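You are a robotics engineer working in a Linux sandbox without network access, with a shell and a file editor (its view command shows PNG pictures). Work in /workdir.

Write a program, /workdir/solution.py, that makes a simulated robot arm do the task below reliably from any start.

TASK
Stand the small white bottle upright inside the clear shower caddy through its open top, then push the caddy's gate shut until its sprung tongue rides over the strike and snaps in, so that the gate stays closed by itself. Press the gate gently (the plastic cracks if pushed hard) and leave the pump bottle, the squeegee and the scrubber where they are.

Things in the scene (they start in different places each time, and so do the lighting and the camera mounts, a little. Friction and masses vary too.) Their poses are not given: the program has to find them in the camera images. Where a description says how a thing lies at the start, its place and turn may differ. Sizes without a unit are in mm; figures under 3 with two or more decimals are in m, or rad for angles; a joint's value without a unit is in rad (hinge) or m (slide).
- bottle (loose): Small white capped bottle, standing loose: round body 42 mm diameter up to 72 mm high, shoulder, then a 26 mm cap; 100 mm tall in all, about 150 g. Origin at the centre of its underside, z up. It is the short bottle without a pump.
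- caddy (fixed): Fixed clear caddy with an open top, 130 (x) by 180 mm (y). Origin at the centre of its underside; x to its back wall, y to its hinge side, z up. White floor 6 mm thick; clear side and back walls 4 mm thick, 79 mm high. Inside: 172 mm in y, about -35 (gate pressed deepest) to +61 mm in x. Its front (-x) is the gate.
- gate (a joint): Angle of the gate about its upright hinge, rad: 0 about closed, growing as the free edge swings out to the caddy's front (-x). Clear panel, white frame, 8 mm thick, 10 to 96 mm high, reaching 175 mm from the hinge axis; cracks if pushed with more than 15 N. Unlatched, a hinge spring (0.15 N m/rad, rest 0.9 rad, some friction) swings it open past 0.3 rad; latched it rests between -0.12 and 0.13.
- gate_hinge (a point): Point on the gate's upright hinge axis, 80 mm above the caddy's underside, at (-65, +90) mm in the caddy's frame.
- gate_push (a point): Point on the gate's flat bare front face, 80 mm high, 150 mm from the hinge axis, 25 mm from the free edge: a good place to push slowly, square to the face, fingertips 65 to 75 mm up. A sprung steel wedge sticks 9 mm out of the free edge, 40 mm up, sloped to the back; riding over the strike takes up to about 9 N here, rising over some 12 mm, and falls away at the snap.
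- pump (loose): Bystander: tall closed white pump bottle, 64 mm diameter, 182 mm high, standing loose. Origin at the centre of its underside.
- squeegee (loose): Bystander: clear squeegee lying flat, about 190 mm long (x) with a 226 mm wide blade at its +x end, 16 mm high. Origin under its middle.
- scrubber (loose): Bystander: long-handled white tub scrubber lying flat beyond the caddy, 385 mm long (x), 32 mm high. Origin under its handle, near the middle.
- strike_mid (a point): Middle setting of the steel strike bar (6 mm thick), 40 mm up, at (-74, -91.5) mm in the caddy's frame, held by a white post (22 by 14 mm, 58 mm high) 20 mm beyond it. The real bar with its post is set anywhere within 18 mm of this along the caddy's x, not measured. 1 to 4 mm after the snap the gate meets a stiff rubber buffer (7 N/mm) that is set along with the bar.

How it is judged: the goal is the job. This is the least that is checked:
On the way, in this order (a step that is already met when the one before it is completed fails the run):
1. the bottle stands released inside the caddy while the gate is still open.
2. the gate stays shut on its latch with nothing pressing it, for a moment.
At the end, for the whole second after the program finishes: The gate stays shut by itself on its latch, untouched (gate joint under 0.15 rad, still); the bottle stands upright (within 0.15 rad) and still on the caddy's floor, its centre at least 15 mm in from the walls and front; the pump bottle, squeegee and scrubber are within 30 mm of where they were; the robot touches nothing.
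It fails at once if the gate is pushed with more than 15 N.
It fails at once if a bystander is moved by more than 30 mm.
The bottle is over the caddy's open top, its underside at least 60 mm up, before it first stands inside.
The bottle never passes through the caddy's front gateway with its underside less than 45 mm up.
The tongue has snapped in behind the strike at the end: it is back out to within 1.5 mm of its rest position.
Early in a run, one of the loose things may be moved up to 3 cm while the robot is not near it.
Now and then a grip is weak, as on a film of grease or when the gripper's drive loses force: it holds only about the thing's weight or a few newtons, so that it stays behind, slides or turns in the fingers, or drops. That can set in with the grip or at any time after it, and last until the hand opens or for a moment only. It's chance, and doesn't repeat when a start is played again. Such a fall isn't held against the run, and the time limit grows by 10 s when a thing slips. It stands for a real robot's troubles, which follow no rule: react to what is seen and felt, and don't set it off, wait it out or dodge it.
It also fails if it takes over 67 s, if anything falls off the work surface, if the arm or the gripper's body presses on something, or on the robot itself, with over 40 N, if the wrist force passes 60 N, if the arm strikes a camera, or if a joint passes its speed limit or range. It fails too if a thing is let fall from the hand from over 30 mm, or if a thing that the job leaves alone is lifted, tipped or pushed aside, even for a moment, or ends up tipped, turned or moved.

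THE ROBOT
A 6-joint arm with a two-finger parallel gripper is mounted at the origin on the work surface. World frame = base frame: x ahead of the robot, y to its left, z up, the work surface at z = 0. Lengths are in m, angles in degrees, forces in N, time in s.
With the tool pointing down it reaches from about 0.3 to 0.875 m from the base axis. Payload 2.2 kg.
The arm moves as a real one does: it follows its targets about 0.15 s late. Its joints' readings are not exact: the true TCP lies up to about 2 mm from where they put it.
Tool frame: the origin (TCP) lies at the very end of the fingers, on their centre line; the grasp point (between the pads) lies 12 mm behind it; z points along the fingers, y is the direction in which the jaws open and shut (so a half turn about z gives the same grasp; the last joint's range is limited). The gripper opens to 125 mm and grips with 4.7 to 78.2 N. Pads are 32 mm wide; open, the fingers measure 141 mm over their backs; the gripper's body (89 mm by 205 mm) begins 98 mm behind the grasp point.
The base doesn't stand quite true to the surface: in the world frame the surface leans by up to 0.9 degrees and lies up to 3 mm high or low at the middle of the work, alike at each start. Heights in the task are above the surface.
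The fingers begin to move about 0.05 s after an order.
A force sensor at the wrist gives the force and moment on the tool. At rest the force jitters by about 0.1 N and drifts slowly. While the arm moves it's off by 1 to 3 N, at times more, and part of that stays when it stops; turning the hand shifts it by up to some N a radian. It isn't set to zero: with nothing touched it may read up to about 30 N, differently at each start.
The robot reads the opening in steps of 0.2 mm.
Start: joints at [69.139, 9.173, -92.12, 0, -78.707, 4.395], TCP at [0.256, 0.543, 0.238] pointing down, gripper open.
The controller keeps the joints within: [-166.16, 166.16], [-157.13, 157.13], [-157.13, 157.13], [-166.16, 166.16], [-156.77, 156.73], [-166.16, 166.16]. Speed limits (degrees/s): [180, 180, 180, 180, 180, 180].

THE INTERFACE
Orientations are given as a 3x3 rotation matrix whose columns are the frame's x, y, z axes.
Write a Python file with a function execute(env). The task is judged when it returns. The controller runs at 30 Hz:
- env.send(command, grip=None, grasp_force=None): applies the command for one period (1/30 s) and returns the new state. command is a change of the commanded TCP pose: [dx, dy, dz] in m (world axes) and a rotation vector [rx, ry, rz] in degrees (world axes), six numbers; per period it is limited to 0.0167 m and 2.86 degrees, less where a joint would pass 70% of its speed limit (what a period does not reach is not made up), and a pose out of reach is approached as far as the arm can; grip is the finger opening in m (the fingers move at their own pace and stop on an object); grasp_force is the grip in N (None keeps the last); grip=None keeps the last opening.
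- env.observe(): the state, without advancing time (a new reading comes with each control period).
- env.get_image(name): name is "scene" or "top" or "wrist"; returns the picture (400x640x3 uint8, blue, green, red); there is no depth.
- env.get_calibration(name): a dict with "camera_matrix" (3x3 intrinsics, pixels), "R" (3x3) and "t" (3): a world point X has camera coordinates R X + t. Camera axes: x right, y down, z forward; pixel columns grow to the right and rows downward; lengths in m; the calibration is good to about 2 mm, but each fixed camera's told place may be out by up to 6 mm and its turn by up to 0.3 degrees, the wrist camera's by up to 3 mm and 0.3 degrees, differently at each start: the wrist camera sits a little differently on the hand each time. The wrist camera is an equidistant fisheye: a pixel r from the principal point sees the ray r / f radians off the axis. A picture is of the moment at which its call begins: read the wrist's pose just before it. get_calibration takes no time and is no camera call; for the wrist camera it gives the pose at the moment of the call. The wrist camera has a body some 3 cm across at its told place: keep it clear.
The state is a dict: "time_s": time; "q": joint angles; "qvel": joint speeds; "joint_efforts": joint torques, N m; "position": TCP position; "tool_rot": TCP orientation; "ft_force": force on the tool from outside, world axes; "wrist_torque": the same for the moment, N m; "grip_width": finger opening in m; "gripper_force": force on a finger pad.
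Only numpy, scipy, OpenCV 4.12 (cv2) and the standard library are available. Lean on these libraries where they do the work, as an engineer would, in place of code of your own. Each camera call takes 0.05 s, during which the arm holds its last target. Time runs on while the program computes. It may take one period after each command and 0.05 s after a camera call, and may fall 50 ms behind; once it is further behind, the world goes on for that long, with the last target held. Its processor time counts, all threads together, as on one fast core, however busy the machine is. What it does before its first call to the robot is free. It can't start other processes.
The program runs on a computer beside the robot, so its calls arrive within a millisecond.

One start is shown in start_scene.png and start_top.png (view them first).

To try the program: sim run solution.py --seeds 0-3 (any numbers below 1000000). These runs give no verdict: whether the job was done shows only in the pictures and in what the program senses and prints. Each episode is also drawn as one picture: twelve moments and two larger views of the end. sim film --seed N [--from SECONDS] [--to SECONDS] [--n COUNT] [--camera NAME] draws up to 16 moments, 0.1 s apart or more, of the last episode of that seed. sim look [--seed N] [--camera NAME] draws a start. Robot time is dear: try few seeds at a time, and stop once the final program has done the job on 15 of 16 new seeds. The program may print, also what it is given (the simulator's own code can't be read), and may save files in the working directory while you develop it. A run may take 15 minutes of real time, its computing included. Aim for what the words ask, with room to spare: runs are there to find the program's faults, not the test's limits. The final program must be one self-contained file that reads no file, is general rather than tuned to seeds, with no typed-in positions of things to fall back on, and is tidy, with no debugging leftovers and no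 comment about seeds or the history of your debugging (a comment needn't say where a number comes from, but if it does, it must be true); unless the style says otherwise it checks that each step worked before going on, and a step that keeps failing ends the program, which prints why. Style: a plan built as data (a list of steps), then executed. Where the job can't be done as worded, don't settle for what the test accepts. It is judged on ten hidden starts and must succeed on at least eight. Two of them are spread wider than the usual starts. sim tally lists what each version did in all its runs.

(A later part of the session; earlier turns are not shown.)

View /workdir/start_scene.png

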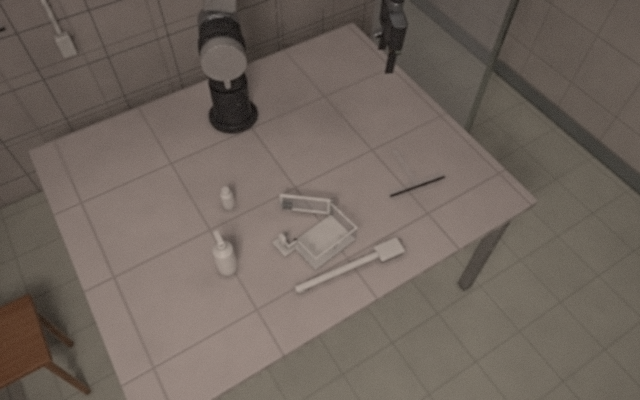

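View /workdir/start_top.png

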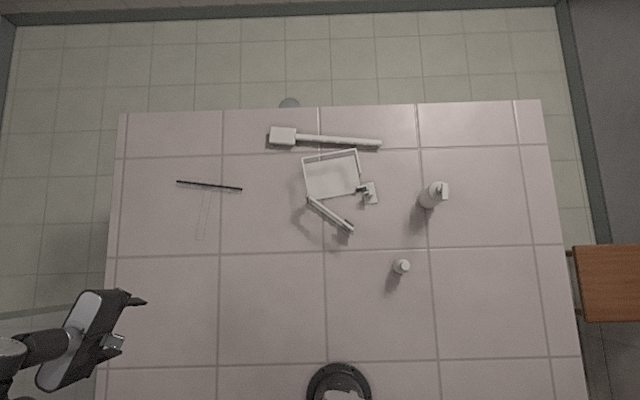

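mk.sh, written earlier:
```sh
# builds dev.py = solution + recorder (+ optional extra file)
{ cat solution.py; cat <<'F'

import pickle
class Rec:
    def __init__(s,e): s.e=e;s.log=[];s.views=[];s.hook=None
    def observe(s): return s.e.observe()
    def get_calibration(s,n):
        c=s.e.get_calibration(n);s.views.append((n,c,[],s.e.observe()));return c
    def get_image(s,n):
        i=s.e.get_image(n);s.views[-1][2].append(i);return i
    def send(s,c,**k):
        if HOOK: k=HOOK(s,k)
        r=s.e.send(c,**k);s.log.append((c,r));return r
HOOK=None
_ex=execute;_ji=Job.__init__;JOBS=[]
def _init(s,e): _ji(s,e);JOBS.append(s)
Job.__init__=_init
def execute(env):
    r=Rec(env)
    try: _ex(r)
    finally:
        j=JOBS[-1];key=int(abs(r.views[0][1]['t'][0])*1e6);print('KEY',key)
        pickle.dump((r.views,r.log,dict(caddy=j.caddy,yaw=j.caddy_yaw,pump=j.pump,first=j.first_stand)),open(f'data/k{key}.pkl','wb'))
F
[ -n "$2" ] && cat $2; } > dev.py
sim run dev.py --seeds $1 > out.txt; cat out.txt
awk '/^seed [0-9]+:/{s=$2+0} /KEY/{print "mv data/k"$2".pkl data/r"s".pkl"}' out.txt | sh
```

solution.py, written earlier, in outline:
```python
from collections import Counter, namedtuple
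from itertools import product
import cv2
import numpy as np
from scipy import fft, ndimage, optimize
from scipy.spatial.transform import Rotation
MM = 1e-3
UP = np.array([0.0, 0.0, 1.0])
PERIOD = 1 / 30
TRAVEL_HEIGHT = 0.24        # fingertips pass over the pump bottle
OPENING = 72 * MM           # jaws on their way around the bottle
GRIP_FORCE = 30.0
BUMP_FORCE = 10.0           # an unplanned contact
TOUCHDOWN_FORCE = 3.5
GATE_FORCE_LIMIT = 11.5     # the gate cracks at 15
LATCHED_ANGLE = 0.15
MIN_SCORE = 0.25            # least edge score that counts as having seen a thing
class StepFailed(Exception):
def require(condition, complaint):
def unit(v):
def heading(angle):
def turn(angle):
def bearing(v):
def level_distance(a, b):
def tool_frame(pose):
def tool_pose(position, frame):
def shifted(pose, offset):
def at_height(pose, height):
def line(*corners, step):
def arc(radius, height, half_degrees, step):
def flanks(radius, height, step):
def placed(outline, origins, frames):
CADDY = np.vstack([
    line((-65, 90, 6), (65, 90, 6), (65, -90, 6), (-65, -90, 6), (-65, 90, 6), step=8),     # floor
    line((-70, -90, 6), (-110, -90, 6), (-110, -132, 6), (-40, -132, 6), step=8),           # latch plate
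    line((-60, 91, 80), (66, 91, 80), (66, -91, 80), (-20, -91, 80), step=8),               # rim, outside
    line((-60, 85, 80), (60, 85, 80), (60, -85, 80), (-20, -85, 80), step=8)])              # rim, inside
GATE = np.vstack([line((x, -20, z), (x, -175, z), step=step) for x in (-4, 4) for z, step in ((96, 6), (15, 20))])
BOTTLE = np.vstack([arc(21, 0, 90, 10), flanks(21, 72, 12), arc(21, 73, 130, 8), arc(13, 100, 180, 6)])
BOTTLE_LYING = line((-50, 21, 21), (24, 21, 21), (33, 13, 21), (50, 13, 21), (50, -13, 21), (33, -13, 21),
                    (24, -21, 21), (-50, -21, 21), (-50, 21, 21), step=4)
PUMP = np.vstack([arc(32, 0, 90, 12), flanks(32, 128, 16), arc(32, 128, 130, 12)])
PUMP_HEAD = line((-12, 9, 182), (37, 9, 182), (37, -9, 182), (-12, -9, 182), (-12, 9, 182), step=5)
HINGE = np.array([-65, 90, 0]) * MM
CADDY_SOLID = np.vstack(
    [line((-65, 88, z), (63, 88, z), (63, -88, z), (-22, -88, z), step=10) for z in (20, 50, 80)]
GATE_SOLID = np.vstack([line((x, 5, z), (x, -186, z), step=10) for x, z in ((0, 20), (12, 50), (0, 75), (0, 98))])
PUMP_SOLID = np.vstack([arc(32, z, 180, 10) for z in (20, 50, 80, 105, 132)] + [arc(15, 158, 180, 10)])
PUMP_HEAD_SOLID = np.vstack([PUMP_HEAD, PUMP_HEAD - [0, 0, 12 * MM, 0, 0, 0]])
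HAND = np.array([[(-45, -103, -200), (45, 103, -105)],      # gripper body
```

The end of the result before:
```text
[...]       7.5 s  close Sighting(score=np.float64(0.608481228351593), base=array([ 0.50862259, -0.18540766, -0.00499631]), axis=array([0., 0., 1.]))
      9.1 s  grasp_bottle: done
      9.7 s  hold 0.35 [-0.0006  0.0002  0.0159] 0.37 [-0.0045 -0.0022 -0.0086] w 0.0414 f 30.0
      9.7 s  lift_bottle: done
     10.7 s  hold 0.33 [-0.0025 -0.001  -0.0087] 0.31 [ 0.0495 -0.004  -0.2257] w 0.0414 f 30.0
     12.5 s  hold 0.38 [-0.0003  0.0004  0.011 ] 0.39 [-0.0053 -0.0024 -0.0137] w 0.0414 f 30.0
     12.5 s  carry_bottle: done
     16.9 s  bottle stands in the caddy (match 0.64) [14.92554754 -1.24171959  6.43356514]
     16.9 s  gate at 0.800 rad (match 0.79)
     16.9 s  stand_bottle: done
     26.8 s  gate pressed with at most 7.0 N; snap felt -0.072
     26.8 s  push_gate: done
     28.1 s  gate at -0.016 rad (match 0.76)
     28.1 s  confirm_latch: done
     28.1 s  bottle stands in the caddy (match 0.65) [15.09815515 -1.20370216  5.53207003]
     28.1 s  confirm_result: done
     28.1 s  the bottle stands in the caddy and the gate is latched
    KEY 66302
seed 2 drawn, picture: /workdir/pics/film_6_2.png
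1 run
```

```bash
cd /workdir; cat > plot.py <<'E'
import pickle,sys,numpy as np,cv2
def plot(s):
    v,log,j=pickle.load(open(f'data/r{s}.pkl','rb'))
    S=[x[1] for x in log];t=np.array([x['time_s'] for x in S]);F=np.array([x['ft_force'] for x in S]);F-=np.median(F,0)
    n=np.array([np.cos(j['yaw']),np.sin(j['yaw']),0]);im=np.full((400,1900,3),255,np.uint8);k=1880/t[-1]
    for y in range(-4,15,2): cv2.line(im,(0,300-y*20),(1900,300-y*20),(220,)*3);cv2.putText(im,str(y),(0,300-y*20),0,.4,(0,0,0))
    for x in range(0,int(t[-1]),2): cv2.putText(im,str(x),(int(x*k),395),0,.4,(0,0,0))
    for y,c in((-F@n,(0,0,255)),(F[:,2],(255,0,0)),([x['position'][2]*50 for x in S],(0,150,0)),([x['grip_width']*100 for x in S],(0,0,0)),([x['gripper_force']/3 for x in S],(0,160,255))):
        cv2.polylines(im,[np.c_[t*k,300-20*np.array(y)].astype(np.int32)],False,c)
    cv2.putText(im,'seed '+s,(40,20),0,.6,(0,0,0));return im
cv2.imwrite('z.png',np.vstack([plot(s) for s in sys.argv[1:]]))
v=pickle.load(open(f'data/r{sys.argv[1]}.pkl','rb'))[0]
w=[cv2.putText(x[2][0].copy(),'%.1f'%x[3]['time_s'],(10,390),0,.7,(0,255,255)) for x in v if x[0]=='wrist'][2:]
w+=[w[0]*0]*(-len(w)%3);cv2.imwrite('m.png',np.vstack([np.hstack(w[i:i+3]) for i in range(0,min(15,len(w)),3)]))
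E
python3 plot.py 2
```

View /workdir/z.png

View /workdir/m.png

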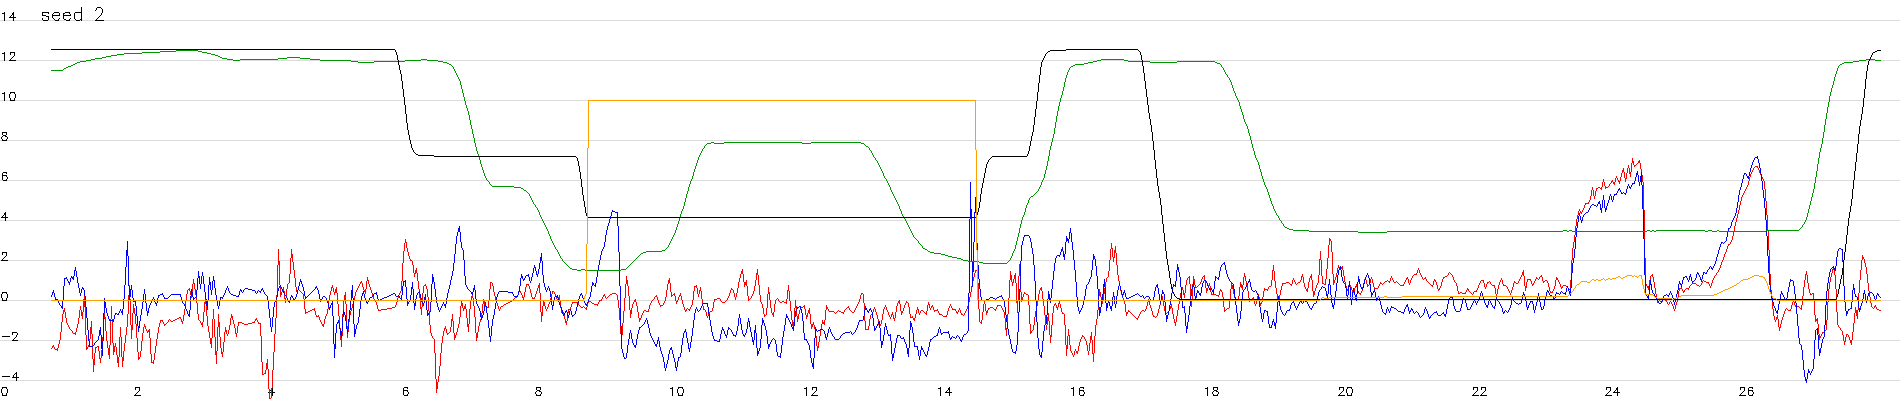

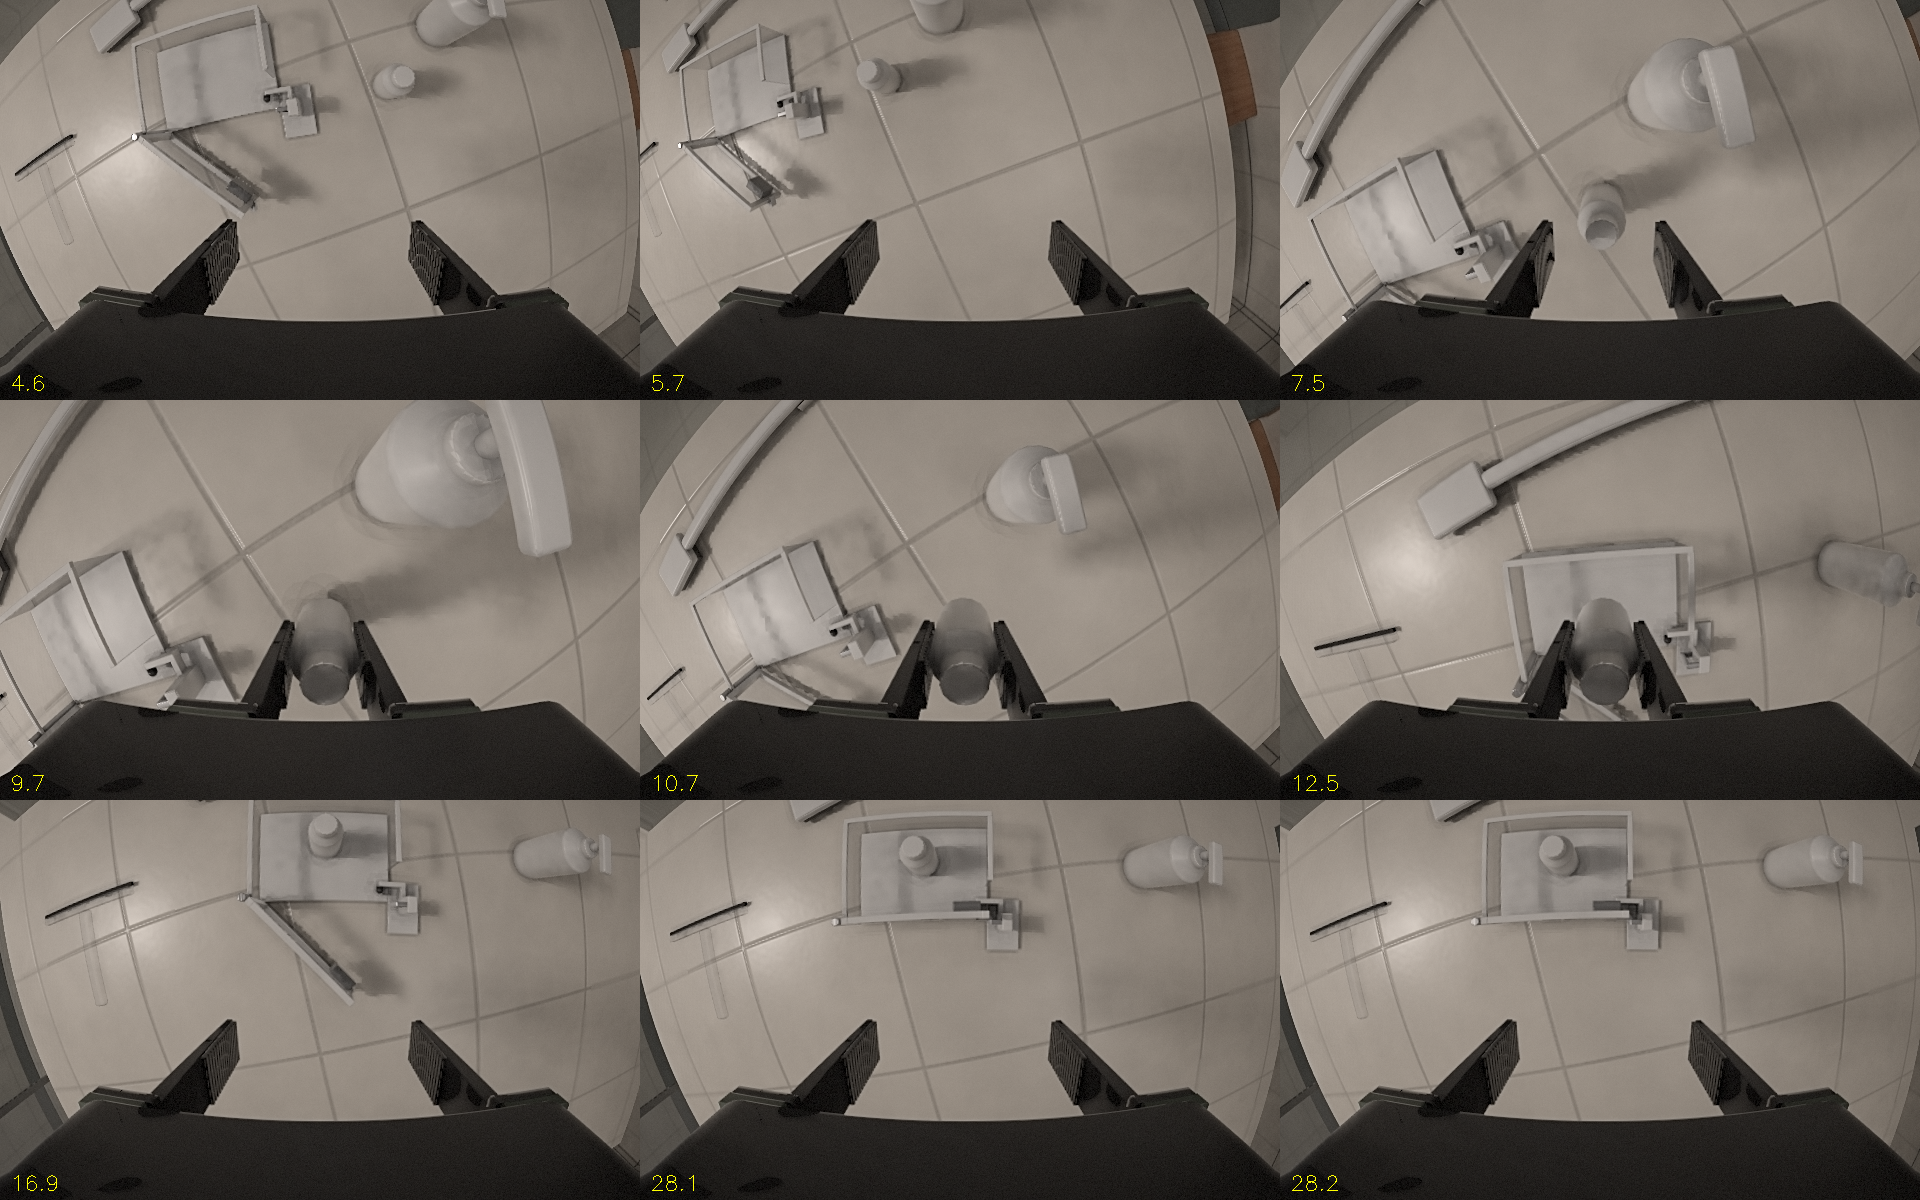

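```bash
cd /workdir; cat > fl.py <<'E'
import pickle,sys,numpy as np
from solution import *
np.set_printoptions(precision=2,suppress=True,linewidth=200,floatmode='fixed')
v,log,j=pickle.load(open(f'data/r{sys.argv[1]}.pkl','rb'));a,b=map(float,sys.argv[2:4]);T=turn(j['yaw'])
L=[x for x in log if a<x[1]['time_s']<b];c=L[0][1]['position']+np.cumsum([x[0][:3] for x in L],0);F0=L[0][1]['ft_force']
for (d,s),p in list(zip(L,c))[::int(sys.argv[4])]: print('%.2f'%s['time_s'],(s['position']-j['caddy'])@T/MM,(p-s['position'])@T/MM,(s['ft_force']-F0)@T,'%.2f'%s['gripper_force'],s['tool_rot'][:,2]@T*1000)
E
python3 fl.py 2 20.6 26.8 3
cat > t4.py <<'E'
import pickle,numpy as np,cv2
from solution import *
v,log,j=pickle.load(open('data/r2.pkl','rb'));W=[x for x in v if x[0]=='wrist'][5:8];out=[]
g=[s for _,s in log if s['time_s']>9.05][0];base=(j['first']-g['position'])@g['tool_rot']*[1,0,1]
for n,c,im,s in W:
    V=View(n,c,im);o=(s['position']+s['tool_rot']@base)[None]
    a=cv2.resize(np.clip(im[0][170:330,242:402]*2.,0,255).astype(np.uint8),None,fx=4,fy=4,interpolation=cv2.INTER_CUBIC)
    e=cv2.resize(np.uint8(np.linalg.norm(V.sharp,axis=2)[170:330,242:402]*255),None,fx=4,fy=4)
    for x,y in zip(*V.project(placed(BOTTLE,o,V.facing(o,UP))[0][0])): cv2.circle(a,(int((x-241.5)*4),int((y-169.5)*4)),2,(0,0,255),-1)
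    out.append(np.vstack([a,cv2.merge([e]*3)]))
cv2.imwrite('z.png',np.hstack(out))
E
python3 t4.py
```

View /workdir/z.png

```text
20.62 [-129.57  -48.37   68.23] [0.00 0.00 0.00] [0.00 0.00 0.00] 0.44 [  -4.85   -1.65 -999.99]
20.72 [-128.70  -48.69   68.37] [-0.86  0.32 -0.13] [-0.30  0.09 -0.91] 0.46 [  -4.59   -1.40 -999.99]
20.82 [-127.63  -48.73   68.88] [-1.94  0.36 -0.65] [-0.52 -0.01 -0.53] 0.45 [   -2.81    -1.22 -1000.00]
20.92 [-127.14  -48.74   69.16] [-2.43  0.38 -0.92] [-0.16 -0.14 -0.77] 0.45 [   -2.07    -1.06 -1000.00]
21.02 [-126.78  -48.84   69.32] [-1.40 -0.13 -1.09] [-0.28  0.47 -0.57] 0.46 [   -1.76    -1.00 -1000.00]
21.12 [-125.70  -49.31   69.34] [-1.08 -0.24 -1.10] [-0.46  0.25 -0.63] 0.46 [   -1.55    -1.04 -1000.00]
21.22 [-124.17  -49.93   69.39] [-1.21 -0.20 -1.16] [-0.95  0.76 -0.85] 0.46 [   -1.25    -1.08 -1000.00]
21.32 [-122.75  -50.52   69.35] [-1.22 -0.16 -1.11] [-0.49  0.79 -0.57] 0.47 [   -1.23    -1.09 -1000.00]
21.42 [-121.25  -51.11   69.39] [-1.31 -0.12 -1.15] [-0.02  0.49 -0.91] 0.47 [   -1.03    -1.07 -1000.00]
21.52 [-119.83  -51.69   69.39] [-1.31 -0.06 -1.15] [ 0.17  0.30 -0.95] 0.48 [   -0.95    -1.15 -1000.00]
21.62 [-118.39  -52.23   69.36] [-1.33 -0.04 -1.13] [-0.54  0.30 -1.00] 0.48 [   -0.85    -1.18 -1000.00]
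21.72 [-116.94  -52.77   69.38] [-1.36 -0.01 -1.15] [-0.59 -0.47 -0.00] 0.49 [   -0.74    -1.23 -1000.00]
21.82 [-115.46  -53.29   69.38] [-1.40  0.03 -1.15] [ 0.32 -0.38 -0.78] 0.49 [   -0.60    -1.25 -1000.00]
21.92 [-114.00  -53.79   69.38] [-1.42  0.06 -1.15] [ 0.29 -0.49 -0.23] 0.50 [   -0.51    -1.28 -1000.00]
22.02 [-112.55  -54.31   69.36] [-1.43  0.12 -1.13] [ 0.36 -0.92 -0.40] 0.51 [   -0.45    -1.34 -1000.00]
22.12 [-111.05  -54.77   69.38] [-1.48  0.14 -1.15] [-0.05 -0.74 -0.19] 0.51 [   -0.29    -1.35 -1000.00]
22.22 [-109.77  -55.19   69.39] [-1.31  0.13 -1.16] [ 0.07 -0.23 -0.42] 0.52 [   -0.71    -1.37 -1000.00]
22.32 [-108.37  -55.65   69.40] [-1.25  0.17 -1.17] [-0.10 -0.28 -0.52] 0.52 [   -0.82    -1.45 -1000.00]
22.42 [-106.97  -56.07   69.40] [-1.20  0.19 -1.17] [-0.05 -0.66 -0.28] 0.52 [   -0.92    -1.50 -1000.00]
22.52 [-105.55  -56.48   69.41] [-1.15  0.21 -1.18] [-0.08 -0.44 -0.73] 0.53 [   -1.00    -1.52 -1000.00]
22.62 [-104.12  -56.89   69.40] [-1.12  0.26 -1.17] [ 0.07 -0.90 -0.08] 0.53 [   -1.06    -1.54 -1000.00]
22.72 [-102.66  -57.27   69.40] [-1.11  0.28 -1.17] [-0.25 -0.27 -0.40] 0.54 [   -1.08    -1.58 -1000.00]
22.82 [-101.19  -57.63   69.41] [-1.10  0.30 -1.18] [ 0.15 -0.59 -0.05] 0.55 [   -1.09    -1.59 -1000.00]
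22.92 [-99.73 -58.00  69.41] [-1.09  0.34 -1.17] [-0.10 -0.82 -0.26] 0.55 [   -1.07    -1.63 -1000.00]
23.02 [-98.24 -58.36  69.42] [-1.10  0.39 -1.18] [-0.38 -0.77  0.16] 0.56 [   -1.07    -1.68 -1000.00]
23.12 [-96.76 -58.66  69.42] [-1.09  0.39 -1.19] [-0.35 -1.30 -0.08] 0.56 [   -1.04    -1.66 -1000.00]
23.22 [-95.28 -59.00  69.42] [-1.09  0.45 -1.18] [ 0.28 -0.82 -0.03] 0.57 [   -1.03    -1.72 -1000.00]
23.32 [-93.82 -59.32  69.40] [-1.05  0.50 -1.17] [-0.22 -1.13  0.11] 0.58 [   -1.08    -1.79 -1000.00]
23.42 [-92.29 -59.56  69.43] [-1.09  0.49 -1.20] [-0.06 -0.84  0.09] 0.58 [   -0.96    -1.74 -1000.00]
23.52 [-91.24 -59.80  69.40] [-0.64  0.49 -1.17] [-1.84 -0.74  1.56] 1.30 [   -2.01    -1.79 -1000.00]
23.62 [-90.95 -59.99  69.35] [-0.11  0.56 -1.12] [-3.88  0.12  4.14] 2.55 [  -4.57   -2.14 -999.99]
23.72 [-89.83 -60.19  69.38] [-0.72  0.68 -1.15] [-4.19 -0.11  4.13] 2.84 [  -4.42   -2.16 -999.99]
23.82 [-89.32 -60.28  69.34] [-0.74  0.70 -1.11] [-5.01 -0.27  4.61] 3.00 [  -4.72   -2.16 -999.99]
23.92 [-88.78 -60.39  69.35] [-0.77  0.75 -1.12] [-4.98 -0.55  4.76] 2.89 [  -4.65   -2.22 -999.99]
24.02 [-88.42 -60.44  69.35] [-0.64  0.73 -1.12] [-4.92 -0.45  4.25] 2.93 [  -4.95   -2.28 -999.99]
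24.12 [-88.05 -60.51  69.37] [-0.51  0.73 -1.13] [-5.32  0.02  4.75] 3.25 [  -5.26   -2.30 -999.98]
24.22 [-87.64 -60.61  69.33] [-0.42  0.76 -1.10] [-5.17  0.05  5.40] 3.47 [  -5.45   -2.38 -999.98]
24.32 [-87.24 -60.70  69.32] [-0.32  0.79 -1.09] [-5.27 -0.40  5.07] 3.55 [  -5.67   -2.47 -999.98]
24.42 [-86.93 -60.78  69.32] [-0.13  0.81 -1.09] [-6.43 -0.27  5.63] 3.46 [  -6.13   -2.49 -999.98]
24.52 [-86.49 -60.82  69.35] [-0.07  0.79 -1.12] [-6.31 -0.10  5.54] 3.66 [  -6.28   -2.52 -999.98]
24.62 [-84.46 -60.91  69.41] [-1.60  0.82 -1.17] [-0.21 -0.94  0.20] 0.84 [  -2.81   -2.28 -999.99]
24.72 [-83.49 -60.97  69.44] [-2.06  0.83 -1.21] [-0.65 -1.56  0.18] 0.80 [   -1.96    -2.03 -1000.00]
24.82 [-82.11 -60.74  69.47] [-2.95  0.54 -1.24] [ 0.66 -0.21 -0.34] 0.23 [    0.13    -1.30 -1000.00]
24.92 [-81.51 -60.71  69.56] [-3.04  0.46 -1.33] [ 0.67 -0.35  0.08] 0.27 [    0.39    -1.19 -1000.00]
25.02 [-80.97 -60.74  69.54] [-3.08  0.44 -1.31] [ 0.86 -0.11  0.04] 0.09 [    0.58    -1.15 -1000.00]
25.12 [-80.66 -60.75  69.52] [-2.88  0.40 -1.28] [ 0.05 -0.15  0.76] 0.51 [    0.25    -1.15 -1000.00]
25.22 [-80.16 -60.80  69.53] [-2.88  0.40 -1.29] [ 0.06 -0.01  0.97] 0.61 [    0.31    -1.11 -1000.00]
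25.32 [-79.64 -60.87  69.50] [-2.90  0.42 -1.26] [-0.19 -0.35  0.71] 0.61 [    0.38    -1.09 -1000.00]
25.42 [-79.32 -60.95  69.49] [-2.72  0.46 -1.26] [-0.05 -0.02  1.05] 0.61 [   -0.09    -1.21 -1000.00]
25.52 [-78.97 -61.02  69.42] [-2.57  0.48 -1.19] [-0.22  0.02  1.12] 0.61 [   -0.42    -1.25 -1000.00]
25.62 [-78.58 -61.07  69.42] [-2.45  0.50 -1.19] [-0.31  0.14  1.34] 0.74 [   -0.72    -1.27 -1000.00]
25.72 [-78.41 -61.14  69.41] [-2.12  0.52 -1.18] [-0.88  0.20  2.37] 1.07 [   -1.46    -1.43 -1000.00]
25.82 [-78.23 -61.20  69.41] [-1.80  0.55 -1.17] [-1.82  0.64  2.80] 1.51 [   -2.21    -1.51 -1000.00]
25.92 [-78.04 -61.26  69.37] [-1.49  0.57 -1.14] [-2.44  0.55  3.80] 2.04 [  -2.91   -1.60 -999.99]
26.02 [-77.80 -61.31  69.38] [-1.23  0.59 -1.15] [-3.99  0.70  5.24] 2.64 [  -3.48   -1.65 -999.99]
26.12 [-77.65 -61.37  69.36] [-0.87  0.62 -1.13] [-4.96  0.69  6.08] 3.12 [  -4.30   -1.76 -999.99]
26.22 [-77.53 -61.46  69.37] [-0.49  0.67 -1.13] [-5.84  1.12  6.65] 3.50 [  -5.16   -1.94 -999.98]
26.32 [-77.47 -61.45  69.34] [-2.96  0.88 -1.11] [-5.79  1.15  6.56] 3.51 [  -5.48   -1.94 -999.98]
26.42 [-77.58 -61.29  69.44] [-6.81  1.28 -1.20] [-4.00  2.94  3.56] 2.76 [  -4.44   -1.21 -999.99]
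26.52 [-78.58 -61.72  69.43] [-11.43   2.52  -1.20] [ 1.33  0.04 -0.40] 0.26 [   -0.28    -1.45 -1000.00]
26.62 [-82.64 -61.44  69.81] [-12.98   3.03  -1.58] [ 2.14  0.25 -0.28] 0.00 [    1.51    -1.86 -1000.00]
26.72 [-87.92 -60.69  70.05] [-11.67   2.83  -1.81] [ 1.07  0.15 -0.21] 0.00 [    1.73    -1.77 -1000.00]
```

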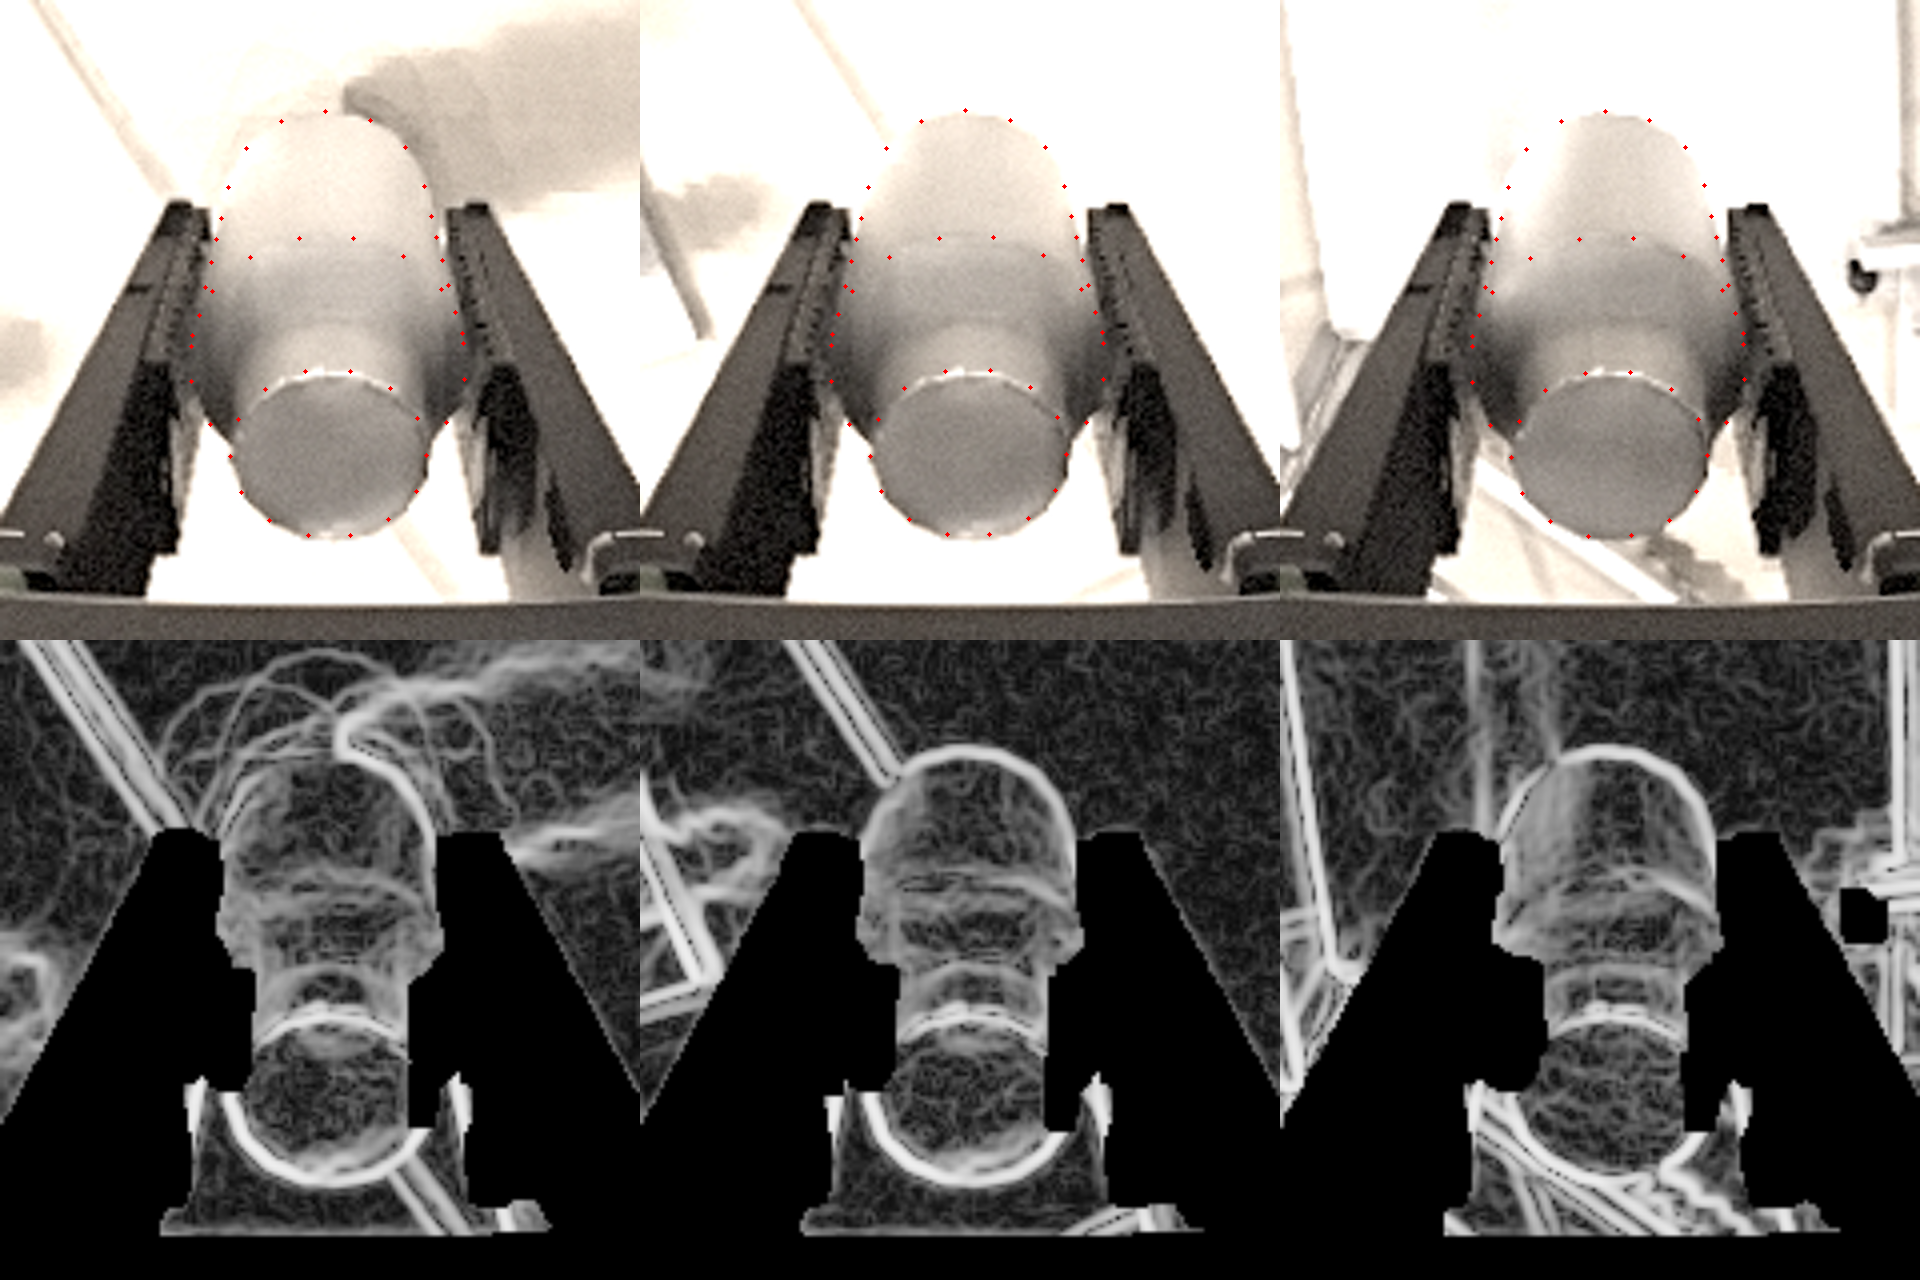

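```bash
cd /workdir; cat > x1.py <<'E'
def experiment(job):
    r=job.robot;r.set_jaws(0.0);a=job.gate_angle;yaw=job.caddy_yaw-a;n=heading(yaw);side=heading(yaw+np.pi/2)
    first=True
    for name,q,tilt,off,gain in (('x',0,0,16,0),('x adm',0,0,16,.4),('x tip',0,.25,16,0),('x tip adm',0,.25,16,.4),('y',-np.pi/2,0,8,0),('y adm',-np.pi/2,0,8,.4),('y tip',-np.pi/2,.25,8,0),('y tip adm',-np.pi/2,.25,8,.4)):
        P=lambda d:np.r_[job.hinge+turn(yaw)@[-4-d,-150,70]*MM,-tilt*side[:2],yaw+q]
        if first: r.move(at_height(P(32),.2));first=False
        r.move(P(32));r.move(P(off+2));f0=r.hold(.4);out=[]
        for i in range(120):
            f=(r.force-f0)@turn(yaw);out.append(np.r_[f,r.state['gripper_force']])
            if -f[0]>7 or np.linalg.norm(f)>11: break
            r.command(shifted(r.target,(.005*n+gain*MM*f[2]*UP)*PERIOD))
        print(name,((r.pose[:3]-job.hinge)@turn(yaw)/MM).round(1),np.round(out[::-4][:5],1).tolist())
        r.move(P(32))
PLAN[:]=[s for s in PLAN if s.action in(survey,measure_caddy,push_gate,confirm_latch)]+[Step(experiment,experiment,1)]
E
bash mk.sh 5 x1.py
```

```text
seed 5: ran (35.53 s, 0.43 s of it while the program computed)
  peaks (forces smoothed over 0.04 s; joint_speed as a share of its limit): {'wrist_N': 10.02, 'joint_speed': 0.59}
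  printed:
      0.0 s  pump [ 0.615 -0.316 -0.007] 0.59 3.4557519189487724
      0.0 s  survey: done
      3.4 s  caddy at [ 0.598  0.144 -0.002], turned -0.13 rad (match 0.69)
      3.4 s  gate at 0.952 rad (match 0.80)
      3.4 s  measure_caddy: done
     12.0 s  gate pressed with at most 7.2 N; snap felt 0.089
     12.0 s  push_gate: done
     13.3 s  gate at 0.100 rad (match 0.69)
     13.3 s  confirm_latch: done
    x [ -19.4 -150.2   69.8] [[-7.0, 0.2, 5.9, 3.5], [-5.4, 0.3, 4.4, 2.6], [-3.3, 0.1, 2.8, 1.8], [-1.7, -0.1, 1.6, 1.0], [-1.6, 0.2, 1.0, 0.6]]
    x adm [ -19.4 -150.3   69.9] [[-7.4, 1.5, 3.6, 3.6], [-6.3, 1.6, 3.5, 3.2], [-5.1, 1.0, 2.9, 2.6], [-3.6, 0.7, 2.2, 1.8], [-2.1, 0.4, 0.9, 1.0]]
    x tip [ -17.  -150.3   69.7] [[-7.2, 0.4, 6.3, 3.7], [-5.7, 0.0, 4.4, 2.8], [-3.7, -0.2, 2.6, 1.8], [-1.9, -0.2, 1.6, 1.0], [-1.1, 0.0, 0.9, 0.6]]
    x tip adm [ -17.1 -150.2   69.6] [[-7.2, 1.3, 4.2, 3.4], [-5.6, 0.9, 3.0, 2.6], [-3.4, 0.6, 1.7, 1.7], [-2.1, 0.4, 1.0, 0.9], [-1.5, 0.3, 0.7, 0.6]]
    y [ -12.6 -150.1   69.9] [[-7.0, 1.6, 6.6, 3.8], [-5.9, 1.1, 5.8, 3.2], [-4.2, 0.8, 4.0, 2.3], [-2.4, 0.6, 2.2, 1.3], [-1.1, 0.4, 1.1, 0.7]]
    y adm [ -12.7 -150.1   70. ] [[-7.1, 1.8, 4.0, 3.6], [-6.5, 1.5, 4.4, 3.2], [-5.1, 1.4, 4.0, 2.6], [-3.1, 1.0, 3.0, 1.8], [-2.0, 0.8, 1.8, 1.1]]
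    y tip [  -9.4 -150.4   69.6] [[-7.1, 0.4, 5.8, 3.5], [-5.6, 0.3, 4.3, 2.8], [-3.8, -0.1, 2.9, 1.8], [-2.0, 0.0, 1.1, 0.9], [-1.6, 0.1, 0.8, 0.6]]
    y tip adm [  -9.4 -150.2   69.7] [[-7.2, 1.0, 4.9, 3.6], [-5.4, 0.8, 3.8, 2.8], [-3.5, 0.5, 2.7, 1.9], [-2.0, 0.0, 1.2, 1.0], [-1.4, -0.3, 1.2, 0.6]]
     34.2 s  experiment: done
     34.2 s  the bottle stands in the caddy and the gate is latched
    KEY 33801
seed 5 drawn, picture: /workdir/pics/film_7_5.png
1 run
```

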